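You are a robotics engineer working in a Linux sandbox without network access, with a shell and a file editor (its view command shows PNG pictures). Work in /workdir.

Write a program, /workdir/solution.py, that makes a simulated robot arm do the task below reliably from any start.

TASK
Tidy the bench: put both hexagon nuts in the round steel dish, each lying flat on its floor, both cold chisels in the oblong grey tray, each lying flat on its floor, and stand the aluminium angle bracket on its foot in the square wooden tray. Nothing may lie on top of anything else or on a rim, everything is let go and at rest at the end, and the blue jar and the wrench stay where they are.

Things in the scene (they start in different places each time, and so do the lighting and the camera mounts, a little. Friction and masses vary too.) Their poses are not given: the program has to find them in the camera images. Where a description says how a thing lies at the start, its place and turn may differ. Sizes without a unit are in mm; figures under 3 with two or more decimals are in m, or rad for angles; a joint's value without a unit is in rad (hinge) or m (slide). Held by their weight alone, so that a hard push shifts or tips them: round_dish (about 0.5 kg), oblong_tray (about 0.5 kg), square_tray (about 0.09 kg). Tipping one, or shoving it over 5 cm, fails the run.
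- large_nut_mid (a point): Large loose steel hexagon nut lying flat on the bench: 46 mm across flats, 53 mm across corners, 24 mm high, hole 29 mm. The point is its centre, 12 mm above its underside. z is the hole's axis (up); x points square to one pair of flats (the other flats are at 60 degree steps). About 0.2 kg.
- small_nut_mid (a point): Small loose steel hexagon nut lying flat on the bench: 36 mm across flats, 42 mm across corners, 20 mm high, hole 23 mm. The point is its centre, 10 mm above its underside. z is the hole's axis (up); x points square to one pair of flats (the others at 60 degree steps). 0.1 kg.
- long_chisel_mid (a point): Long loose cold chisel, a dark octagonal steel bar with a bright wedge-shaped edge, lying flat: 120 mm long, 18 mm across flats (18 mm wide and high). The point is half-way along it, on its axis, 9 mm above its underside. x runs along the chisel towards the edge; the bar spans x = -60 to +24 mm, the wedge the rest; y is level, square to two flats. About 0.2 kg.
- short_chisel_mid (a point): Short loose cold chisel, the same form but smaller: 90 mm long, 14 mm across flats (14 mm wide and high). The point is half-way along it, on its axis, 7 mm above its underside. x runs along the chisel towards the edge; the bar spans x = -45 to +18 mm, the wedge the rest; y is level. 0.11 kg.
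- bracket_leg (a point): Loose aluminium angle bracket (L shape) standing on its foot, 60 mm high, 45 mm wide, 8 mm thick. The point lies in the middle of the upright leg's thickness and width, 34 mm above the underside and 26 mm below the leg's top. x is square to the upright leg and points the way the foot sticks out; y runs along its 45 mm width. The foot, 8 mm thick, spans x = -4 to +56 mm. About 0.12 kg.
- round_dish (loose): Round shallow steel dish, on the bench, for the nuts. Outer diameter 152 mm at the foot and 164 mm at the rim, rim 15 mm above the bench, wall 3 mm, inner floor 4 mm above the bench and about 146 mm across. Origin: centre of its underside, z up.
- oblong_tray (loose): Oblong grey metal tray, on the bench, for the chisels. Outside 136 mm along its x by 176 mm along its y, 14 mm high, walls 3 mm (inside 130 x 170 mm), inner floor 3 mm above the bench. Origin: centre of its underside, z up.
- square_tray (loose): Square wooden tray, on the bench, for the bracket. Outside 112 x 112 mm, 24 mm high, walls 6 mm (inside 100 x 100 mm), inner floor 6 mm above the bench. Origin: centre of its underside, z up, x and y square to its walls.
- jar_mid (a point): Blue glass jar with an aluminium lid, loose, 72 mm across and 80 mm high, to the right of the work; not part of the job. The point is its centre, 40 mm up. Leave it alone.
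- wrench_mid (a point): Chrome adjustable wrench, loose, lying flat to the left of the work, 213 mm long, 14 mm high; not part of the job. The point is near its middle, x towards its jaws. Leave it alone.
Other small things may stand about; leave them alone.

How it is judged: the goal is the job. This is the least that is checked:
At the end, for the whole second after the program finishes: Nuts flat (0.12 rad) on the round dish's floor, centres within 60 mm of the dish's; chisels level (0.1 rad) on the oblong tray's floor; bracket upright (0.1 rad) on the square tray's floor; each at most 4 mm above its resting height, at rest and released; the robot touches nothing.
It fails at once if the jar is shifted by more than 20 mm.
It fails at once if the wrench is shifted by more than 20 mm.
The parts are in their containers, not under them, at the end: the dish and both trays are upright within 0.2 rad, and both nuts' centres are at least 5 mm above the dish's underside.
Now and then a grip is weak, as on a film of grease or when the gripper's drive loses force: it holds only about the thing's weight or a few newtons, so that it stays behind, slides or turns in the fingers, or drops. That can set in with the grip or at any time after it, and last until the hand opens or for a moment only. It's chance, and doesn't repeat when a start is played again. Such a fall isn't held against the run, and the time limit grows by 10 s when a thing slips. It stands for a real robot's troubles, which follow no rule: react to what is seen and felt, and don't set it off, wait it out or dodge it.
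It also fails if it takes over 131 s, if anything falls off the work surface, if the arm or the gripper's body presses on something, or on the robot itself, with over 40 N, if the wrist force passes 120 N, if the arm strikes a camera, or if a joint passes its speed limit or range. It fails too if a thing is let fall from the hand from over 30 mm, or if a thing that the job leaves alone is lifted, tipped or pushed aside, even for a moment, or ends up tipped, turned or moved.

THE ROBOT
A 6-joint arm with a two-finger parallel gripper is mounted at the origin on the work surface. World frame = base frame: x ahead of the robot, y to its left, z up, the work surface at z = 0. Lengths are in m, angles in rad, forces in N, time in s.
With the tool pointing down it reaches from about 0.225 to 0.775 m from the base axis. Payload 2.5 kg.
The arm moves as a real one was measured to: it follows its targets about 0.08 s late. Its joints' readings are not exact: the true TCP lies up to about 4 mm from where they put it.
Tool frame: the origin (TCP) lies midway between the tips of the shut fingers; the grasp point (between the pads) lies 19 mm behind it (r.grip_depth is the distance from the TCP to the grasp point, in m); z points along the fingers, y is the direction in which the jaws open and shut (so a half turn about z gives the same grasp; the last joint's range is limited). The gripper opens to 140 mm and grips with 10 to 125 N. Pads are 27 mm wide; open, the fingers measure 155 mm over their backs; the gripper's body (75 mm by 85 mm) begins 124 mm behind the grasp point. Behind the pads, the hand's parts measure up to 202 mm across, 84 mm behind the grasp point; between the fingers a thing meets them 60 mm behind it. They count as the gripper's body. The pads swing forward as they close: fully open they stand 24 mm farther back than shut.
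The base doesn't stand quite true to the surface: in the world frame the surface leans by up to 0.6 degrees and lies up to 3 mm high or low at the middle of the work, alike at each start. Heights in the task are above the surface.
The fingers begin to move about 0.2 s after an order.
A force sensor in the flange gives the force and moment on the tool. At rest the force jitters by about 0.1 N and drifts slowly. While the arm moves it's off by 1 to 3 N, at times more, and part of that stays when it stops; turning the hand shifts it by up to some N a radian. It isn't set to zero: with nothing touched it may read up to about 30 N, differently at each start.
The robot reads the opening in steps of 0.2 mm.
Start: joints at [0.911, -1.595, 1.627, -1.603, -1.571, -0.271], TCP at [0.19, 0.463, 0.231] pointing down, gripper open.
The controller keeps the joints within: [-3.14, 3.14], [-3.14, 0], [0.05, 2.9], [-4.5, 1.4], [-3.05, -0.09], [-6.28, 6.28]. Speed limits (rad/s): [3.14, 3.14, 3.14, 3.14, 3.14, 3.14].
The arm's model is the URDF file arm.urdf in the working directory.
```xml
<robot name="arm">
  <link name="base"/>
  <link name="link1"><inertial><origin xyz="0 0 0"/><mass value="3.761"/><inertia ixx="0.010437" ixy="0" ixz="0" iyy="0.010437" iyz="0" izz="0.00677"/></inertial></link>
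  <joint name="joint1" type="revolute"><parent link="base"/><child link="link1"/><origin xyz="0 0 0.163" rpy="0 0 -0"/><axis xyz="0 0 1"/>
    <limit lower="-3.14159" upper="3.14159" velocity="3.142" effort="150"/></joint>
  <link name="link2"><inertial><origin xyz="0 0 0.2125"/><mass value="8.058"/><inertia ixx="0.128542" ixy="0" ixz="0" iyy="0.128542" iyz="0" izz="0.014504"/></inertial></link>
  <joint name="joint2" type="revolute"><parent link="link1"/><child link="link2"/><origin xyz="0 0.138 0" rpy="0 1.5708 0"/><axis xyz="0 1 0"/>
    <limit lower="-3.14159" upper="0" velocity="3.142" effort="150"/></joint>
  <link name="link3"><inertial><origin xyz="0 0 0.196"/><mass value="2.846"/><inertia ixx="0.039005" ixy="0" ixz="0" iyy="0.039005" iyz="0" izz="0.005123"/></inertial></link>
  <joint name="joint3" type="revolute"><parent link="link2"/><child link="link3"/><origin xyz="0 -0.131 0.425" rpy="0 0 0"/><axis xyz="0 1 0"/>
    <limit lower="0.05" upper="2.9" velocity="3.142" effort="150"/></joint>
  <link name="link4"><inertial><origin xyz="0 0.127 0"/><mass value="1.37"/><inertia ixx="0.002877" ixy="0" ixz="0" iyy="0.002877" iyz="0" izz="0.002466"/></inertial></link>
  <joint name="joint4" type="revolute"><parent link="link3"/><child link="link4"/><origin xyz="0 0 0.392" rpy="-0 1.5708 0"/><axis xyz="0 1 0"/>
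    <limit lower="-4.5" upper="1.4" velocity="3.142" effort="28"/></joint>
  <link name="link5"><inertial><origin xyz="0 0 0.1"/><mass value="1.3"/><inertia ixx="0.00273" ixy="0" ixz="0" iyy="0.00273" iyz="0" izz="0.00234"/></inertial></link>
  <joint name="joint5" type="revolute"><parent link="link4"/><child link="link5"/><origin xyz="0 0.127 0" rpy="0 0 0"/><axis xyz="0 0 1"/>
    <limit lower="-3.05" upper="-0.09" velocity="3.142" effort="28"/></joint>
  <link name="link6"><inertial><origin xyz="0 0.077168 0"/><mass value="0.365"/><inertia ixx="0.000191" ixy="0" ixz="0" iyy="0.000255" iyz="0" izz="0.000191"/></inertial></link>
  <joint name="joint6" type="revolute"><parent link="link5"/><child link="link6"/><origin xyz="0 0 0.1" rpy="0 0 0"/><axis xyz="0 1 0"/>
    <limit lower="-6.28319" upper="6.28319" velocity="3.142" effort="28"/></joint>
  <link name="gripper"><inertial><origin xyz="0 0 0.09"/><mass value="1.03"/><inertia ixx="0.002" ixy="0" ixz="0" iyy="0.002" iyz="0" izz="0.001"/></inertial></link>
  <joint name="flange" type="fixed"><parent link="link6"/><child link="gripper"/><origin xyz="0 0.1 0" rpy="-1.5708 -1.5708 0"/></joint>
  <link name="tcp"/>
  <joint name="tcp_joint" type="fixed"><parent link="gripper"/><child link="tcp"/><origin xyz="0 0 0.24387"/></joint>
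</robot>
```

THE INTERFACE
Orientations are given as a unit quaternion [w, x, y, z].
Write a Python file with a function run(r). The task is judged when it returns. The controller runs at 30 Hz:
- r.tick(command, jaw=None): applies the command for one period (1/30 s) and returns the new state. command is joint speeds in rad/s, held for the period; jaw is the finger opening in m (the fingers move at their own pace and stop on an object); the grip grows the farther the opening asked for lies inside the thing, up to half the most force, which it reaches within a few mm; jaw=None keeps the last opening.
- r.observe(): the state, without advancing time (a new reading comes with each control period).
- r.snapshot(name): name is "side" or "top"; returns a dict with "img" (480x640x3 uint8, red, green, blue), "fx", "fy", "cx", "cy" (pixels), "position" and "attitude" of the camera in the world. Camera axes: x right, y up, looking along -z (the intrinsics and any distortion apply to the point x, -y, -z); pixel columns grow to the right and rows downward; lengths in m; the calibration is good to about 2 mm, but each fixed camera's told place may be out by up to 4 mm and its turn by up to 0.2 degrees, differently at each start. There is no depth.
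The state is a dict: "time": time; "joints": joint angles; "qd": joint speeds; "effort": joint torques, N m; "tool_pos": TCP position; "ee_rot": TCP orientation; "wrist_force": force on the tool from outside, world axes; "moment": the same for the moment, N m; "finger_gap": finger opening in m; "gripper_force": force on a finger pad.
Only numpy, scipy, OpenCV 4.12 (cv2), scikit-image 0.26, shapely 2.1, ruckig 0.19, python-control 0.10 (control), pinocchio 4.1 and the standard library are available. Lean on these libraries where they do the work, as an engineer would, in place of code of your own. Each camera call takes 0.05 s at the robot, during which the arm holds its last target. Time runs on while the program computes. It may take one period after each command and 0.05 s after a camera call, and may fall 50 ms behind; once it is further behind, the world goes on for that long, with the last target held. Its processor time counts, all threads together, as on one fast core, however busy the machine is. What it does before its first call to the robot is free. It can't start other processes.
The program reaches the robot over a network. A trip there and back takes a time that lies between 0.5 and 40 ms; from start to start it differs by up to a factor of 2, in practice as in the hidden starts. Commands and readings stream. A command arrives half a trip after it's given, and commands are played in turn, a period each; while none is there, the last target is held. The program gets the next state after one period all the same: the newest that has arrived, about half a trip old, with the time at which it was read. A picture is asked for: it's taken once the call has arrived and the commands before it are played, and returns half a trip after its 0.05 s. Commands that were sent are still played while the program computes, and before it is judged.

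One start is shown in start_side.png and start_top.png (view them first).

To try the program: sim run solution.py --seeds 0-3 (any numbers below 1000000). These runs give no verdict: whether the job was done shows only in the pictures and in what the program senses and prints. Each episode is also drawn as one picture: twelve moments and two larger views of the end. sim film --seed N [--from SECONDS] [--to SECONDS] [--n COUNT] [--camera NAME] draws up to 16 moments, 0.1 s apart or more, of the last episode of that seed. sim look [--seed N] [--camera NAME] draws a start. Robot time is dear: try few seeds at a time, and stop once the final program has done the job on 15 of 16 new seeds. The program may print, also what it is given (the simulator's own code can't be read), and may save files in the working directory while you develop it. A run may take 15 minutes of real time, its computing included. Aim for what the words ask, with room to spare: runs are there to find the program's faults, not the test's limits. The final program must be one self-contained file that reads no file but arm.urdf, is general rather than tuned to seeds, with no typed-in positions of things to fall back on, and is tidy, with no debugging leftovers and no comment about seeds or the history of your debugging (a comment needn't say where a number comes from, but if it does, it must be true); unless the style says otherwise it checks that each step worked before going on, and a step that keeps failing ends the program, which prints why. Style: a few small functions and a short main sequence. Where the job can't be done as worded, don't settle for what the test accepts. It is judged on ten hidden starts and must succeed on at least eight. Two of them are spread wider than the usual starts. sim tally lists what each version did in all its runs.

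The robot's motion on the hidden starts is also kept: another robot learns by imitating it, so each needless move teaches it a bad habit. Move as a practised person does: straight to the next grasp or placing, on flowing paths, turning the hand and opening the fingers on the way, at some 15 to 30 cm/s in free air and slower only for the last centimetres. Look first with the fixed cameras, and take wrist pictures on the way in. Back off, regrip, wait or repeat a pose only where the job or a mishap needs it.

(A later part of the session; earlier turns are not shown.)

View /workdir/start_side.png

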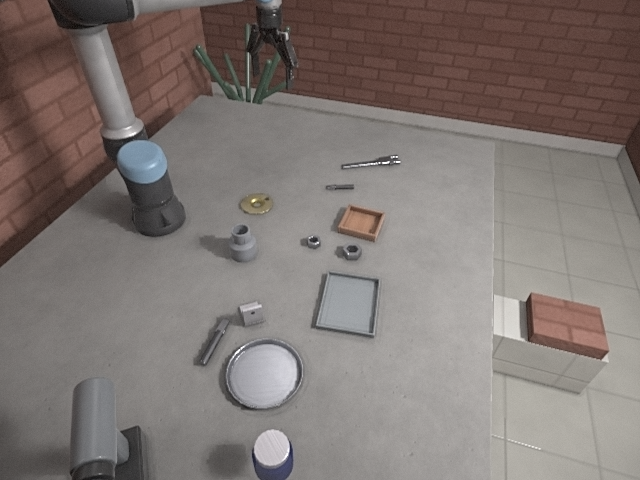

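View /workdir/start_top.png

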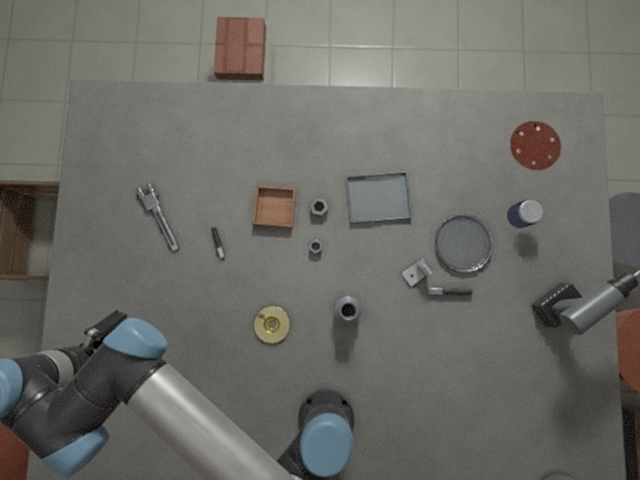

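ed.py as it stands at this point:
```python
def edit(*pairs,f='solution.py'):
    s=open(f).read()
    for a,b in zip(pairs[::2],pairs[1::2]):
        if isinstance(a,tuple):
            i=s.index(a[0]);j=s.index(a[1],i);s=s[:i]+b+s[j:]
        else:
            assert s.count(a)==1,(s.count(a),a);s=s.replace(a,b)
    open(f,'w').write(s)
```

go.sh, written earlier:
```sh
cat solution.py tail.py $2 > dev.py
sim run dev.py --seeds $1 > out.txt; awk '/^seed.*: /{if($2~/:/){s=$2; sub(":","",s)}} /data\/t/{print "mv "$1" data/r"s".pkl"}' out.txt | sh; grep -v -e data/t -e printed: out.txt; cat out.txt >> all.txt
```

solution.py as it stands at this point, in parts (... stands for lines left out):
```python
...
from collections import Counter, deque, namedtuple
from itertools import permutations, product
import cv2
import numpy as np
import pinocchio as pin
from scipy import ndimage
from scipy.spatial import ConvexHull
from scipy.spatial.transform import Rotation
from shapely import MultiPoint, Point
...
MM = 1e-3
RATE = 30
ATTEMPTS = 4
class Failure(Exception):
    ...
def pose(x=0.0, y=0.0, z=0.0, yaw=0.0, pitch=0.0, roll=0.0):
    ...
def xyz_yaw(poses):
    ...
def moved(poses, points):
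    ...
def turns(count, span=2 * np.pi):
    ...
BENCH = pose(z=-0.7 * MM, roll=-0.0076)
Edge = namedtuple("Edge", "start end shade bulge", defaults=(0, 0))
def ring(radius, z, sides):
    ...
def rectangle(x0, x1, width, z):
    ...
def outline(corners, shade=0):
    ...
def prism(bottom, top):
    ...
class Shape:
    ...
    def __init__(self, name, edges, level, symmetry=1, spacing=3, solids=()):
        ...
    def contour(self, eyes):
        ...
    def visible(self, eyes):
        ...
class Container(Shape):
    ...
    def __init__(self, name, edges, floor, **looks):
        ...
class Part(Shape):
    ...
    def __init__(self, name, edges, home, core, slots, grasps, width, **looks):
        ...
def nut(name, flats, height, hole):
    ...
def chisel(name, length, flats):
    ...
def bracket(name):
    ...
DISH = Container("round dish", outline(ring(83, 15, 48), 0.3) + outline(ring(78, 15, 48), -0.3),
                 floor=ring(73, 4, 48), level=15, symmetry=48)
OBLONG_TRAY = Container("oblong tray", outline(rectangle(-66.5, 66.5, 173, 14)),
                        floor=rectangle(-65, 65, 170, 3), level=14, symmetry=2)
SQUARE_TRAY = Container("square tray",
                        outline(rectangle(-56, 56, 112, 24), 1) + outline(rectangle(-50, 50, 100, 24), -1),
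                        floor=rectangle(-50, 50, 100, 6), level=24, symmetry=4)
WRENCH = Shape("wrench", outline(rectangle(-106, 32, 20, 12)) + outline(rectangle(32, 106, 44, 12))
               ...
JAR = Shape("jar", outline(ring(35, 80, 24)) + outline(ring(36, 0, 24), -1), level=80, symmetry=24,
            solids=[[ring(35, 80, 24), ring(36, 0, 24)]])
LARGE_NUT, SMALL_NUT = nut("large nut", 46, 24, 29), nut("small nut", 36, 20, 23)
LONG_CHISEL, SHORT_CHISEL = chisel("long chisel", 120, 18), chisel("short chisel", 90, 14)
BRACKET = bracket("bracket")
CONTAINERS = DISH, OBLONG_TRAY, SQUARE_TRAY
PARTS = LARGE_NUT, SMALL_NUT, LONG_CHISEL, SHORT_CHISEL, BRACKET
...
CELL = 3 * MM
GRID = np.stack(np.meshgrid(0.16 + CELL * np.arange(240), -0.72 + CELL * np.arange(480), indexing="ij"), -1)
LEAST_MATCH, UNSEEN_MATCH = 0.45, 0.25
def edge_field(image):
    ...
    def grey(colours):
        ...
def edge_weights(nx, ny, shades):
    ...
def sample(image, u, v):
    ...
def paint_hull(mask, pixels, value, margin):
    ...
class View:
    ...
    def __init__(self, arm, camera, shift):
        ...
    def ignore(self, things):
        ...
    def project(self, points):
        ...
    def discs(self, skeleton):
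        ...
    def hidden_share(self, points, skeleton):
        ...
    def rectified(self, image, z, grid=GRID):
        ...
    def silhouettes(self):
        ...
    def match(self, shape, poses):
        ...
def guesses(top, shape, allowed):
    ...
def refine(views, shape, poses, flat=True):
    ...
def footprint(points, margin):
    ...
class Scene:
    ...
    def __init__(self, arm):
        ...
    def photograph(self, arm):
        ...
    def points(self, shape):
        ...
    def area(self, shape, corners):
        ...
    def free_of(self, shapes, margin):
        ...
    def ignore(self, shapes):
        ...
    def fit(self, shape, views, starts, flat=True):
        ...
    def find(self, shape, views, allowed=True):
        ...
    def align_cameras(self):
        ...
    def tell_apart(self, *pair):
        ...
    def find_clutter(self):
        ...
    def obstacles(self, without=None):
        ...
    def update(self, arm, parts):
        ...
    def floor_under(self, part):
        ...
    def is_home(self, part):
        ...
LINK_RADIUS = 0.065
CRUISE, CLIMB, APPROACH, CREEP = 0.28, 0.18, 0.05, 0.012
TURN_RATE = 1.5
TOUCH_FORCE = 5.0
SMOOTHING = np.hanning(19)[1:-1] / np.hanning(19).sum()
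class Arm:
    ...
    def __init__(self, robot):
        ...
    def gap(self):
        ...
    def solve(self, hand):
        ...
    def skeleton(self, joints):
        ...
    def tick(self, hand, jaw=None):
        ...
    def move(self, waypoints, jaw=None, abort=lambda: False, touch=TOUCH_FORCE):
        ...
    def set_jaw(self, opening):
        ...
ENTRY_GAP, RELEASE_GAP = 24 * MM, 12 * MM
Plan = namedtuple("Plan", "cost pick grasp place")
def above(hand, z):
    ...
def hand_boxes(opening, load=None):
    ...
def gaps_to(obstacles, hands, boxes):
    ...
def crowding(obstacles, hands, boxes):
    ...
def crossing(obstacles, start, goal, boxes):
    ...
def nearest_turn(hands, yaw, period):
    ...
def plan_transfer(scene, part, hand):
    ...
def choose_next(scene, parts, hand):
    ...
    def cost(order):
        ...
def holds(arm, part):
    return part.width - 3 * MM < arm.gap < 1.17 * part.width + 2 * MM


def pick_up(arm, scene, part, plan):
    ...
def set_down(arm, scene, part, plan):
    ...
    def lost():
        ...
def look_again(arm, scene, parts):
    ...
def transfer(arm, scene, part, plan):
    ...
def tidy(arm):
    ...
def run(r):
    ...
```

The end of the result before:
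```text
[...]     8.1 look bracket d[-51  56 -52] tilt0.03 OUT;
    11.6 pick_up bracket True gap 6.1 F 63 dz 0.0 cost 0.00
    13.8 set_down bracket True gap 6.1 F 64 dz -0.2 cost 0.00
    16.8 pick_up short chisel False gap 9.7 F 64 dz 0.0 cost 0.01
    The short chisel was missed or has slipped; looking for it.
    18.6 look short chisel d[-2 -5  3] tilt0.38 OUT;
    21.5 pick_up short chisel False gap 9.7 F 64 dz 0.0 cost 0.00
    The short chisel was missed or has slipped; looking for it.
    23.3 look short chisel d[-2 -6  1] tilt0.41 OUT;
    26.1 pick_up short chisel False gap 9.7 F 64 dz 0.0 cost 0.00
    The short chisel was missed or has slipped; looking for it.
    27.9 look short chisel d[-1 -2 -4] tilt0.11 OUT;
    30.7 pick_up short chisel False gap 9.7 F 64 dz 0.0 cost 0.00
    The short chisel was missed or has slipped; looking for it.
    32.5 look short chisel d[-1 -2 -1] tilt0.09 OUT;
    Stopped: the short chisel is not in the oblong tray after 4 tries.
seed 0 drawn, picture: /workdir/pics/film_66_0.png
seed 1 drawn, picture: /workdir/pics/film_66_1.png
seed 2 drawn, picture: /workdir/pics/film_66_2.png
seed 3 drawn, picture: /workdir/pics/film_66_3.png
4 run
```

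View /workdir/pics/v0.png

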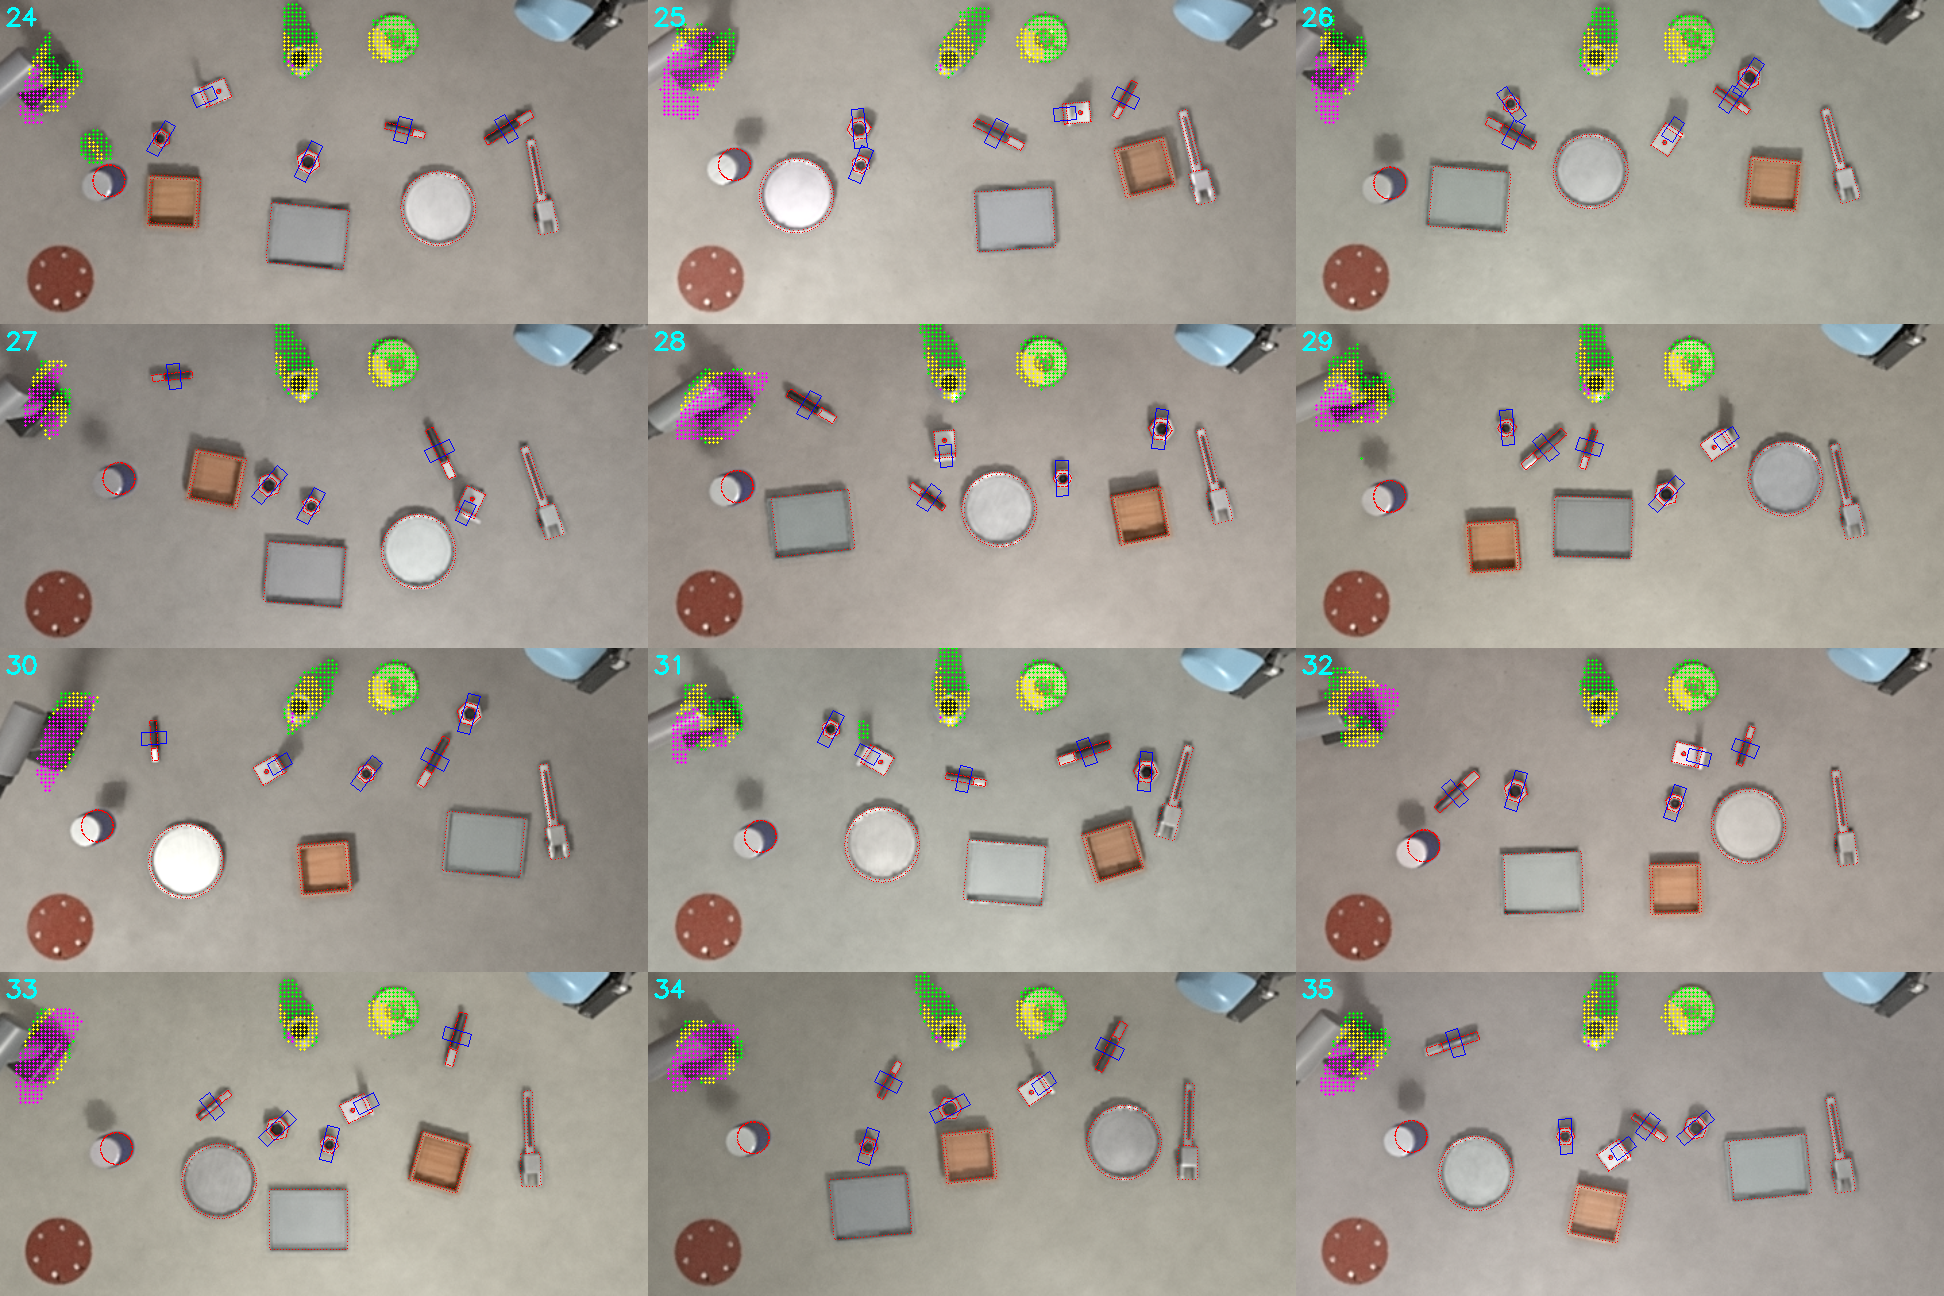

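```bash
cd /workdir; cat > lg.py <<'E'
import pickle,sys,numpy as np
np.set_printoptions(precision=1,suppress=True,linewidth=200)
log,pics,ev=pickle.load(open(f'data/r{sys.argv[1]}.pkl','rb'))
for c,j,s in log[::int(sys.argv[4]) if len(sys.argv)>4 else 1]:
    if float(sys.argv[2])<s['time']<float(sys.argv[3]):print('%.2f'%s['time'],j,s['tool_pos']*1e3,'%.1f %.1f'%(s['finger_gap']*1e3,s['gripper_force']),s['wrist_force'],s['moment']*10)
E
python3 lg.py 3 4.4 6.1
python3 - <<'E'
from ed import edit
edit("    return part.width - 3 * MM < arm.gap","    \"\"\"Whether the gap fits the part; the fingers flex, so it reads a few millimetres short.\"\"\"\n    return max(part.width - 8 * MM, 2 * MM) < arm.gap")
E
sh go.sh 0-2
```

```text
4.41 0.032 [469.2 388.4  19.4] 32.0 0.0 [ 2.6 -0.7  0.3] [ 0.  -0.7 -0.2]
4.44 0.032 [469.2 388.4  19. ] 32.0 0.0 [ 2.6 -0.9  0.6] [-0.2 -0.6 -0.2]
4.47 0.032 [469.2 388.4  18.7] 32.0 0.0 [ 2.7 -0.6  0.8] [ 0.1 -0.3 -0.2]
4.51 0.032 [469.2 388.4  18.5] 32.0 0.0 [ 2.6 -0.9  1. ] [-0.  -0.4 -0.1]
4.54 0.032 [469.3 388.4  18.4] 32.0 0.0 [ 2.4 -0.6  0.7] [-0.  -0.3 -0.2]
4.58 0 [469.3 388.4  18.4] 32.0 0.0 [ 2.6 -0.6  0.7] [-0.1 -0.3 -0.2]
4.61 0 [469.3 388.4  18.3] 32.0 0.0 [ 2.7 -1.   0.9] [-0.1 -0.4 -0.1]
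4.64 0 [469.3 388.4  18.3] 32.0 0.0 [ 2.4 -0.9  0.8] [-0.1 -0.7 -0.1]
4.67 0 [469.3 388.4  18.3] 32.0 0.0 [ 2.3 -0.9  1. ] [-0.  -0.4 -0.1]
4.71 0 [469.3 388.4  18.3] 32.0 0.0 [ 2.7 -0.6  0.6] [-0.  -0.5 -0. ]
4.74 0 [469.3 388.4  18.3] 32.0 0.0 [ 2.7 -0.9  1. ] [-0.1 -0.4 -0.2]
4.78 0 [469.3 388.4  18.4] 26.1 0.0 [ 2.5 -0.8  0.6] [-0.  -0.4 -0.1]
4.81 0 [469.3 388.5  18.4] 17.9 0.2 [1.8 2.  1.5] [4.8 1.4 0. ]
4.84 0 [469.3 388.5  18.4] 9.7 0.2 [1.6 1.5 0.4] [ 3.9  1.4 -0.1]
4.88 0 [469.5 388.5  18.6] 6.1 63.5 [2.7 0.  0.8] [ 0.5  0.2 -0.1]
4.91 0 [469.5 388.5  18.6] 6.1 63.8 [ 2.5 -0.7  2.4] [-0.5 -1.2 -0.1]
4.94 0 [469.5 388.5  18.6] 6.1 63.9 [ 2.9 -0.7  2.5] [-0.5 -0.8 -0. ]
4.97 None [469.5 388.5  18.6] 6.1 63.9 [ 2.8 -0.7  2.6] [-0.4 -0.9 -0.1]
5.01 None [469.5 388.5  18.6] 6.1 63.9 [ 2.8 -0.8  2.3] [-0.3 -1.3  0. ]
5.04 None [469.5 388.5  18.6] 6.1 63.8 [ 3.3 -0.6  1.2] [-0.2 -2.5  0. ]
5.08 None [469.4 388.4  18.6] 6.1 63.6 [ 3.3 -1.  -0.5] [-0.  -0.8 -0.1]
5.11 None [469.2 388.4  18.7] 7.0 33.4 [ 2.5 -0.9 -0.9] [ 0.3 -0.1 -0.2]
5.14 None [469.1 388.3  19.1] 7.6 11.9 [ 2.9 -0.8 -1.1] [-0.2 -0.4 -0.2]
5.17 None [469.1 388.3  19.9] 7.8 8.5 [ 2.8 -0.8 -1.5] [ 0.7 -0.6 -0.2]
5.21 None [469.1 388.3  21.1] 7.8 7.6 [ 2.5 -0.9 -1.7] [-0.3 -0.4 -0.1]
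5.24 None [469.1 388.3  22.8] 7.8 7.3 [ 3.2 -1.  -1.2] [-0.1 -0.4 -0.2]
5.28 None [469.  388.4  25. ] 7.8 6.9 [ 3.  -0.7 -2. ] [-0.1 -0.4 -0.3]
5.31 None [469.1 388.4  27.9] 7.8 6.4 [ 3.4 -1.  -1.8] [-0.1 -0.3 -0.1]
5.34 None [469.1 388.3  31.3] 7.8 5.9 [ 2.5 -0.6 -1.6] [ 0.4 -0.1 -0.2]
5.38 None [469.3 388.3  35.1] 7.8 5.3 [ 3.  -0.6 -1.4] [ 0.8  0.1 -0.1]
5.41 None [469.6 388.   39.4] 7.8 4.8 [ 2.6 -0.3 -0.9] [ 1.3  0.6 -0.2]
5.44 None [470.1 387.5  43.7] 7.8 4.4 [ 2.5 -0.  -0. ] [ 1.3  0.8 -0.1]
5.47 None [471.  386.6  48.1] 7.6 6.0 [ 1.9  0.4 -1.3] [ 1.5  0.9 -0.1]
5.51 None [472.4 385.2  52.2] 7.5 6.9 [ 1.9  0.1 -1.3] [ 1.5  1.  -0. ]
5.54 None [474.3 383.1  55.9] 7.0 6.9 [ 2.5  0.4 -1.3] [1.8 1.1 0.1]
5.58 None [476.8 380.3  59.1] 0.9 0.0 [2.3 0.2 0.7] [ 1.3  0.9 -0. ]
5.61 None [480.  376.8  61.8] 0.2 0.0 [2.2 0.1 0.9] [ 1.1  0.6 -0.1]
5.64 None [483.7 372.6  63.9] 0.0 0.0 [ 2.1 -0.1  0.9] [1.2 0.5 0. ]
5.67 None [488.  367.7  65.4] 0.0 0.0 [ 2.4 -0.1  1.4] [ 0.8  0.3 -0.1]
5.71 None [492.6 362.4  66.5] 0.0 0.0 [1.8 0.9 2. ] [ 0.6  0.2 -0. ]
5.74 None [497.5 356.7  67.1] 0.0 0.0 [2.2 0.3 1. ] [ 0.  -0.1  0.1]
5.78 None [502.5 350.9  67.5] 0.0 0.0 [ 3.6 -1.2  0.2] [-0.4 -0.7 -0.3]
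5.81 None [507.3 345.3  67.7] 0.0 0.0 [ 2.9 -1.   0.3] [-0.6 -0.8 -0. ]
5.84 None [511.8 340.1  67.8] 0.0 0.0 [ 2.3 -1.9  0.1] [-1.2 -1.2 -0.1]
5.88 None [515.8 335.4  67.8] 0.0 0.0 [ 2.7 -0.3 -0.3] [-1.3 -1.5 -0.2]
5.91 None [519.2 331.5  67.8] 0.0 0.0 [ 2.1 -1.3 -0.2] [-1.3 -1.2 -0. ]
5.94 None [522.  328.2  67.8] 0.0 0.0 [ 3.8 -0.9  0.1] [-1.4 -1.6 -0.2]
5.97 None [524.2 325.7  67.8] 0.0 0.0 [ 3.8 -1.   0. ] [-1.3 -1.4 -0.2]
6.01 None [525.8 323.8  67.8] 0.0 0.0 [ 2.6 -1.3 -0.3] [-1.1 -1.2 -0. ]
6.04 None [526.9 322.5  67.8] 0.0 0.0 [ 2.8 -1.6  0.5] [-0.9 -1.2 -0.1]
6.08 None [527.6 321.7  67.8] 0.0 0.0 [ 3.1 -1.3  0.3] [-0.6 -1.1 -0.1]
seed 0: ran (41.3 s, 3.26 s of it while the program computed)
  peaks (forces smoothed over 0.04 s; joint_speed as a share of its limit): {'wrist_N': 10.2, 'joint_speed': 0.49}
    5.5 pick_up bracket True gap 6.1 F 63 dz 0.0 cost 0.00
    7.7 set_down bracket True gap 6.1 F 64 dz 0.2 cost 0.00
    10.8 pick_up small nut True gap 32.6 F 63 dz 0.0 cost 0.01
    11.8 set_down small nut False gap 24.0 F 0 dz 45.0 cost 0.01
    The small nut was missed or has slipped; looking for it.
    13.8 look small nut d[ -8  40 -47] tilt0.17 OUT;
    16.6 pick_up small nut True gap 32.6 F 63 dz 0.0 cost 0.00
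    20.0 set_down small nut True gap 32.6 F 63 dz 0.6 cost 0.00
    22.9 pick_up long chisel True gap 14.0 F 64 dz 0.0 cost 0.00
    25.5 set_down long chisel True gap 14.0 F 65 dz 0.1 cost 0.00
    28.4 pick_up large nut True gap 43.1 F 63 dz 0.0 cost 0.00
    30.8 set_down large nut True gap 43.1 F 63 dz 0.7 cost 0.00
    33.7 pick_up short chisel True gap 9.5 F 64 dz 0.0 cost 0.02
    36.0 set_down short chisel True gap 9.5 F 64 dz 0.4 cost 0.02
    38.5 look large nut d[ 1 -2  0] tilt0.10; small nut d[ 0  4 -1] tilt0.02; long chisel d[2 1 0] tilt0.19; short chisel d[ 1 -4 -1] tilt0.20; bracket d[ 0 -3 -1] tilt0.06;
    Done: all five parts are seen in their containers.
seed 1: ran (35.68 s, 2.93 s of it while the program computed)
  peaks (forces smoothed over 0.04 s; joint_speed as a share of its limit): {'wrist_N': 10.36, 'joint_speed': 0.47}
    4.2 pick_up small nut True gap 32.6 F 64 dz 0.0 cost 0.01
    7.9 set_down small nut True gap 32.6 F 64 dz 0.4 cost 0.01
    10.8 pick_up long chisel True gap 13.9 F 64 dz 0.0 cost 0.02
    13.1 set_down long chisel True gap 13.9 F 64 dz 0.7 cost 0.02
    16.1 pick_up short chisel True gap 9.7 F 63 dz 0.0 cost 0.03
    18.6 set_down short chisel True gap 9.7 F 64 dz 0.6 cost 0.03
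    21.5 pick_up large nut True gap 43.1 F 64 dz 0.0 cost 0.01
    23.9 set_down large nut True gap 43.1 F 64 dz 0.4 cost 0.01
    27.9 pick_up bracket True gap 6.1 F 64 dz 0.0 cost 0.03
    30.0 set_down bracket True gap 6.1 F 65 dz 0.3 cost 0.03
    32.2 look large nut d[-1 -4  0] tilt0.04; small nut d[-1 -3  0] tilt0.02; long chisel d[ 0 -2  4] tilt0.14; short chisel d[-2  1  5] tilt0.14; bracket d[ 0 -5  1] tilt0.04;
    Done: all five parts are seen in their containers.
seed 2: ran (39.12 s, 3.74 s of it while the program computed)
  peaks (forces smoothed over 0.04 s; joint_speed as a share of its limit): {'wrist_N': 12.9, 'joint_speed': 0.58}
    4.6 pick_up short chisel True gap 9.7 F 64 dz 0.0 cost 0.03
    8.5 set_down short chisel True gap 9.7 F 64 dz 0.1 cost 0.03
    11.2 pick_up small nut True gap 32.8 F 61 dz 0.0 cost 0.01
    14.4 set_down small nut True gap 32.8 F 62 dz 0.5 cost 0.01
    17.7 pick_up bracket True gap 6.1 F 63 dz 0.0 cost 0.01
    21.5 set_down bracket True gap 6.1 F 63 dz 0.6 cost 0.01
    24.8 pick_up long chisel True gap 14.0 F 64 dz 0.0 cost 0.02
    27.5 set_down long chisel True gap 14.0 F 64 dz -0.1 cost 0.02
    30.5 pick_up large nut True gap 43.1 F 62 dz 0.0 cost 0.01
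    33.6 set_down large nut True gap 43.1 F 62 dz 0.7 cost 0.01
    35.6 look large nut d[ 5  2 -3] tilt0.06; small nut d[11 -4  0] tilt0.27; long chisel d[ 5 -1  4] tilt0.08; short chisel d[ 4  2 -2] tilt0.11; bracket d[-4  1  0] tilt0.03;
    Done: all five parts are seen in their containers.
seed 0 drawn, picture: /workdir/pics/film_69_0.png
seed 1 drawn, picture: /workdir/pics/film_69_1.png
seed 2 drawn, picture: /workdir/pics/film_69_2.png
3 run
```

View /workdir/pics/film_69_2.png

```bash
cd /workdir; python3 lg.py 0 10.7 11.9; python3 lg.py 2 10.9 11.4;  python3 lg.py 2 13.9 15.3
```

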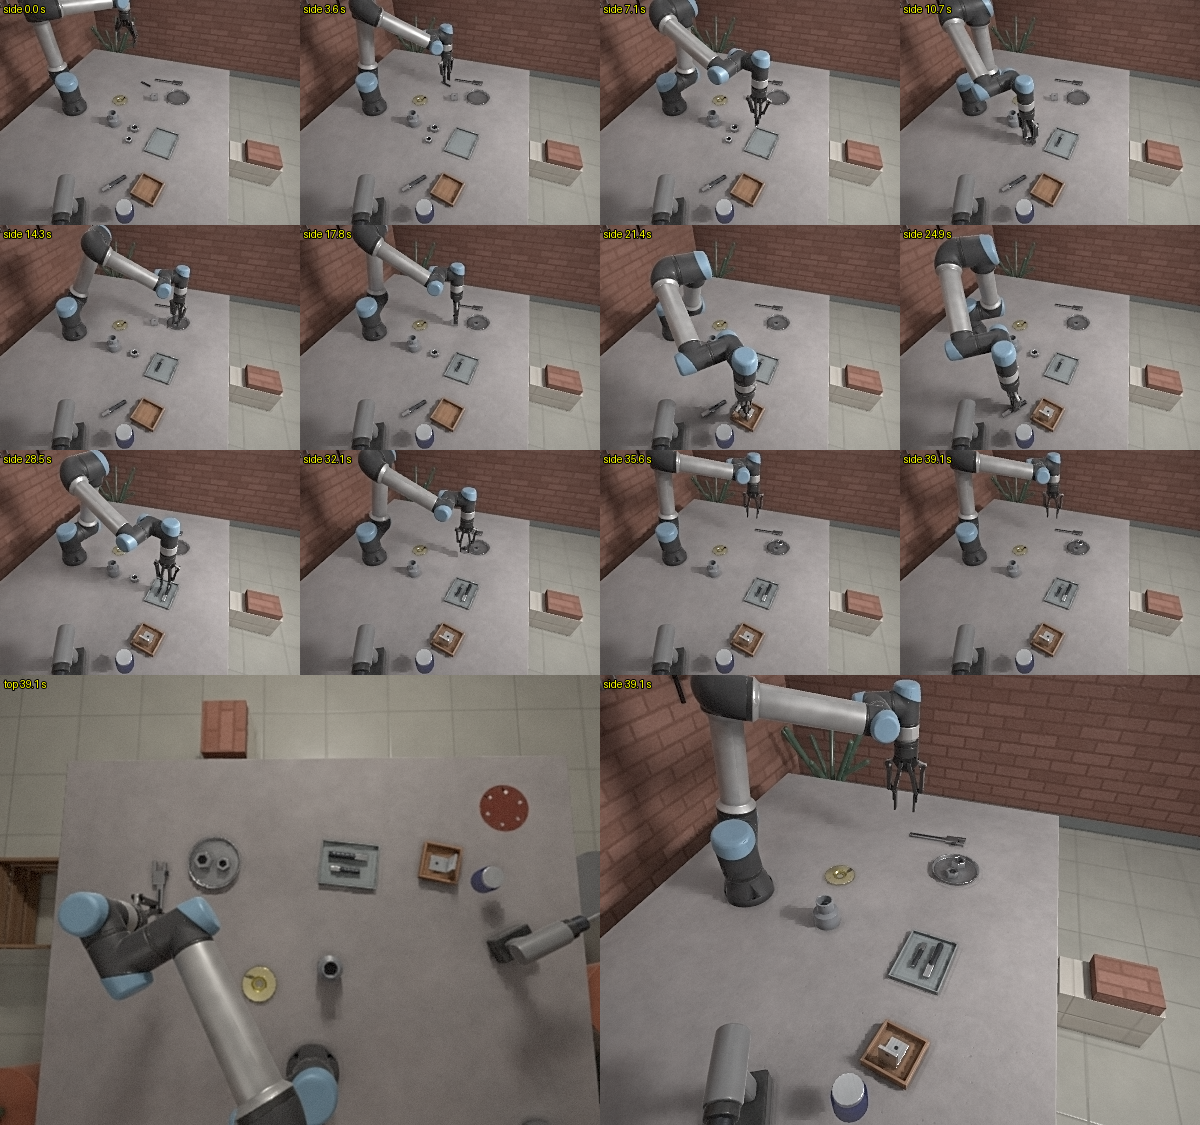

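```text
10.71 0.024000000000000004 [488.6 280.3   0.2] 46.0 0.0 [-0.5  5.3 -8.8] [ 1.7 -0.7 -0.6]
10.74 0.024000000000000004 [488.6 280.3   0.2] 37.6 0.0 [-2.6  5.7 -9.2] [ 2.8  3.  -0.6]
10.78 0.024000000000000004 [488.9 280.4   0.6] 32.6 62.5 [ 1.1  6.5 -5.7] [ 4.1 -4.7 -0.3]
10.81 0.024000000000000004 [489.  280.5   0.6] 32.6 63.0 [-0.6  5.3 -3.3] [ 2.  -0.5 -0.6]
10.84 0.024000000000000004 [489.  280.5   0.6] 32.6 63.1 [-0.5  5.4 -3.3] [ 2.   0.6 -0.3]
10.88 None [489.  280.5   0.6] 32.6 63.1 [-0.6  5.4 -3.3] [ 2.2  0.5 -0.5]
10.91 None [489.  280.5   0.6] 32.6 63.1 [-0.2  5.5 -3.7] [ 2.3 -0.2 -0.5]
10.94 None [489.  280.5   0.6] 32.6 62.9 [ 0.4  5.6 -5.3] [ 3.3 -2.9 -0.7]
10.97 None [488.9 280.4   0.7] 32.6 62.8 [ 0.1  5.2 -7.5] [ 2.4 -2.3 -0.4]
11.01 None [488.7 280.4   0.7] 34.5 29.6 [ -0.7   5.2 -10. ] [ 1.6 -0.4 -0.5]
11.04 None [488.5 280.3   1. ] 35.4 11.7 [ -0.5   5.1 -10.3] [ 1.6 -0.6 -0.3]
11.07 None [488.4 280.3   1.8] 35.7 5.6 [ -1.2   5.4 -10.7] [ 1.8 -0.1 -0.5]
11.11 None [488.4 280.3   3. ] 35.7 4.7 [ -0.7   4.8 -10.6] [ 1.7 -1.1 -0.4]
11.14 None [488.4 280.3   4.7] 35.7 4.4 [ -1.2   5.1 -10.2] [ 1.7 -1.2 -0.6]
11.18 None [488.4 280.3   6.9] 35.7 4.2 [ -1.1   5.3 -11. ] [ 1.7 -1.2 -0.4]
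11.21 None [488.4 280.3   9.8] 35.7 3.8 [ -0.6   5.9 -11. ] [ 1.8 -1.3 -0.3]
11.24 None [488.4 280.3  13.2] 35.7 3.2 [ -0.7   5.6 -10.7] [ 1.7 -0.5 -0.5]
11.28 None [488.5 280.1  17. ] 35.1 0.0 [ -2.    5.5 -10. ] [ 2.   0.5 -0.5]
11.31 None [488.6 279.8  21.2] 25.7 0.0 [-0.7  5.2 -9.7] [ 2.3 -0.7 -0.5]
11.34 None [488.9 279.1  25.6] 24.2 0.0 [-1.   6.4 -9.9] [ 2.8 -0.6 -0.3]
11.38 None [489.3 277.8  29.9] 24.0 0.0 [-0.7  5.5 -9.3] [ 3.  -0.4 -0.6]
11.41 None [489.8 276.   34. ] 24.0 0.0 [ -0.3   5.4 -10. ] [ 3.1 -0.4 -0.4]
11.44 None [490.5 273.4  37.8] 24.0 0.0 [-0.8  5.6 -9.9] [ 3.  -0.3 -0.4]
11.47 None [491.4 270.1  41. ] 24.0 0.0 [ -0.5   6.3 -10.2] [ 2.8 -0.4 -0.7]
11.51 None [492.4 266.2  43.6] 24.0 0.0 [-0.5  6.1 -9.6] [ 2.5 -0.4 -0.4]
11.54 None [493.5 262.   45.7] 24.0 0.0 [-0.4  5.3 -9.5] [ 2.4 -0.6 -0.5]
11.57 None [494.6 257.5  47.2] 24.0 0.0 [-0.4  5.5 -8.5] [ 1.9 -0.6 -0.6]
11.61 None [495.7 253.1  48.2] 24.0 0.0 [-1.1  4.9 -8.6] [ 1.2 -0.9 -0.4]
11.64 None [496.7 248.9  48.9] 24.0 0.0 [-0.6  4.5 -7.6] [ 1.  -0.8 -0.4]
11.68 None [497.6 245.3  49.3] 24.0 0.0 [-0.5  4.  -8.6] [ 0.7 -1.  -0.5]
11.71 None [498.3 242.3  49.5] 24.0 0.0 [-0.2  4.6 -8.7] [ 0.6 -1.  -0.6]
11.74 None [498.8 239.9  49.5] 24.0 0.0 [-0.1  3.9 -9. ] [ 0.5 -1.  -0.5]
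11.78 None [499.2 238.3  49.5] 24.0 0.0 [-0.2  4.8 -8.9] [ 0.7 -1.1 -0.5]
11.81 None [499.4 237.2  49.5] 24.0 0.0 [-0.4  5.1 -9.2] [ 0.9 -0.9 -0.4]
11.84 None [499.6 236.6  49.5] 24.0 0.0 [-0.5  5.  -9.2] [ 1.2 -0.9 -0.4]
11.88 0.048 [499.6 236.3  49.5] 24.0 0.0 [-0.5  5.3 -9.4] [ 1.6 -0.9 -0.6]
10.91 0.024000000000000004 [ 429.8 -147.7    3.4] 60.1 0.0 [-0.1 -2.6 -7.5] [ 0.9  1.1 -0.3]
10.94 0.024000000000000004 [ 429.8 -147.7    3.4] 60.1 0.0 [-0.2 -2.3 -7.4] [ 0.8  0.9 -0.2]
10.97 0.024000000000000004 [ 429.8 -147.7    3.4] 60.1 0.0 [ 0.1 -2.4 -7.2] [ 0.7  0.8 -0.2]
11.01 0.024000000000000004 [ 429.9 -147.7    3.4] 60.1 0.0 [-0.2 -2.3 -7.1] [ 1.   0.9 -0.3]
11.04 0.024000000000000004 [ 429.9 -147.7    3.4] 60.1 0.0 [-0.1 -2.1 -7.2] [ 1.   1.1 -0.3]
11.07 0.024000000000000004 [ 429.9 -147.7    3.4] 54.1 0.0 [ 0.1 -2.3 -7.4] [ 0.7  0.9 -0.3]
11.11 0.024000000000000004 [ 429.9 -147.7    3.4] 46.0 0.0 [-0.1 -2.2 -7.3] [ 0.8  0.8 -0.4]
11.14 0.024000000000000004 [ 429.8 -147.7    3.4] 37.6 0.1 [-1.  -2.  -7.7] [ 1.5  2.5 -0.3]
11.18 0.024000000000000004 [ 430.2 -147.9    3.8] 32.8 61.1 [ 1.1 -2.4 -1. ] [ 0.3 -0.2 -0.2]
11.21 0.024000000000000004 [ 430.2 -147.9    3.9] 32.8 61.5 [-0.5 -1.9  0.3] [ 3.1  3.3 -0.1]
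11.24 0.024000000000000004 [ 430.2 -147.9    3.9] 32.8 61.5 [-0.7 -1.6  0.5] [ 3.9  3.7 -0.2]
11.28 None [ 430.2 -147.9    3.9] 32.8 61.5 [-0.8 -1.4  0.5] [ 3.7  3.6 -0.3]
11.31 None [ 430.2 -147.9    3.9] 32.8 61.5 [-0.5 -1.7  0.1] [ 3.4  3.  -0.3]
11.34 None [ 430.2 -147.9    3.9] 32.8 61.3 [-0.  -2.  -2.5] [ 1.7  0.8 -0.2]
11.38 None [ 430.2 -147.8    3.9] 32.8 61.2 [ 0.4 -2.8 -6.2] [-0.3 -1.2 -0.4]
13.91 None [601.8 275.1  16.7] 32.8 61.3 [-0.3 -2.1 -8.4] [ 0.7  0.9 -0.4]
13.94 None [601.8 275.   15.2] 32.8 61.3 [-0.  -1.9 -8.6] [ 0.8  0.9 -0.2]
13.97 None [601.8 275.   13.7] 32.8 61.3 [-0.3 -2.  -8.5] [ 0.8  0.8 -0.2]
14.01 None [601.8 275.   12.4] 32.8 61.3 [-0.8 -2.6 -8.6] [ 0.7  0.9 -0.3]
14.04 None [601.8 275.   11.2] 32.8 61.3 [-0.3 -1.9 -8.5] [ 0.7  0.8 -0.1]
14.07 None [601.8 275.   10. ] 32.8 61.3 [ 0.  -2.2 -8.2] [ 0.9  1.1 -0.4]
14.11 None [601.8 275.    9.1] 32.8 61.3 [ 0.4 -2.1 -8.3] [ 0.8  0.9 -0.4]
14.14 None [601.8 274.9   8.2] 32.8 61.3 [ 0.2 -1.8 -7.9] [ 0.7  1.  -0.3]
14.18 None [601.8 274.9   7.5] 32.8 61.3 [ 0.2 -2.1 -8.2] [ 0.9  1.  -0.2]
14.21 None [601.8 274.9   6.9] 32.8 61.3 [-0.3 -2.1 -8.5] [ 0.7  0.8 -0.4]
14.24 None [601.8 274.9   6.3] 32.8 61.3 [-0.3 -2.  -8.5] [ 0.9  1.  -0.2]
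14.28 None [601.8 274.9   5.8] 32.8 61.3 [-0.3 -2.2 -8.7] [ 0.8  1.  -0.1]
14.31 None [601.8 274.9   5.4] 32.8 61.3 [ 0.1 -1.8 -8.6] [ 0.8  0.8 -0.2]
14.34 None [601.8 274.9   5. ] 32.8 61.3 [-0.1 -1.6 -8.8] [ 0.8  0.8 -0.3]
14.38 None [601.9 274.9   4.7] 32.8 61.8 [-1.2 -2.7 -2. ] [ 0.2  4.8 -0.3]
14.41 None [602.1 275.    4.7] 32.8 62.1 [-1.4 -2.5  1.3] [-0.3  7.3 -0.2]
14.44 0.048 [602.2 275.    4.7] 32.8 61.7 [-0.4 -2.1 -4. ] [ 0.6  2.5 -0.3]
14.47 0.048 [602.1 275.    4.8] 32.8 61.5 [ 0.2 -2.  -6.7] [ 1.1  0.1 -0.3]
14.51 0.048 [602.1 275.    4.8] 32.8 61.4 [ 0.1 -1.9 -6.9] [ 1.2  0.1 -0.3]
14.54 0.048 [602.  275.    4.8] 32.8 61.5 [-0.2 -1.9 -6.8] [ 1.1  0.2 -0.5]
14.57 0.048 [602.  275.    4.8] 32.8 61.5 [ 0.2 -2.1 -6.6] [ 1.2  0.1 -0.3]
14.61 0.048 [602.  275.    4.8] 32.8 61.5 [ 0.3 -1.9 -6.5] [ 1.1  0.1 -0.3]
14.64 0.048 [602.  275.    4.7] 38.7 0.0 [-0.2 -1.7 -7.5] [ 0.8  1.3 -0.4]
14.68 0.048 [601.9 275.    4.7] 46.2 0.0 [-0.1 -1.9 -7.6] [ 0.8  0.8 -0.3]
14.71 0.048 [601.9 275.    4.7] 47.9 0.0 [ 0.1 -1.9 -7.3] [ 1.   0.8 -0.3]
14.74 0.048 [601.9 275.    4.7] 48.0 0.0 [-0.1 -1.9 -7.2] [ 0.6  0.9 -0.4]
14.78 0.048 [601.9 275.    4.7] 48.0 0.0 [-0.1 -2.2 -7.1] [ 0.7  0.9 -0.3]
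14.81 None [601.9 275.    4.7] 48.0 0.0 [-0.  -2.  -7.6] [ 0.8  0.8 -0.4]
14.84 None [601.9 275.    4.7] 48.0 0.0 [-0.1 -2.2 -7.5] [ 0.7  0.8 -0.3]
14.88 None [601.9 275.    4.7] 48.0 0.0 [-0.  -2.  -7.6] [ 0.9  1.  -0.2]
14.91 None [601.9 275.    4.8] 48.0 0.0 [-0.2 -2.  -7.5] [ 1.   0.9 -0.2]
14.94 None [601.9 275.    5.1] 48.0 0.0 [-0.  -2.2 -7.9] [ 0.8  0.8 -0.3]
14.97 None [601.8 275.    5.6] 48.0 0.0 [-0.4 -2.3 -7.9] [ 0.8  0.9 -0.3]
15.01 None [601.8 275.    6.4] 48.0 0.0 [-0.4 -2.  -8. ] [ 0.8  1.  -0.2]
15.04 None [601.8 275.    7.7] 48.0 0.0 [-0.5 -2.2 -8.4] [ 0.8  0.9 -0.2]
15.07 None [601.7 275.    9.6] 48.0 0.0 [-0.3 -2.1 -8.8] [ 0.9  1.2 -0.2]
15.11 None [601.7 275.   12.1] 48.0 0.0 [-1.2 -1.8 -8.8] [ 0.9  0.9 -0.5]
15.14 None [601.7 275.   15.2] 48.0 0.0 [ 0.1 -2.  -8.5] [ 1.   1.1 -0.2]
15.18 None [601.7 275.   18.9] 48.0 0.0 [-0.8 -1.5 -9.1] [ 0.8  1.1 -0.4]
15.21 None [601.7 275.1  23.2] 48.0 0.0 [ 0.4 -1.1 -9.5] [ 1.1  0.9 -0.3]
15.24 None [601.7 275.1  28.1] 48.0 0.0 [-0.9 -1.8 -8.9] [ 0.9  1.  -0.3]
15.28 None [601.8 275.1  33.4] 48.0 0.0 [-1.  -1.9 -8.7] [ 0.9  1.1 -0.3]
```

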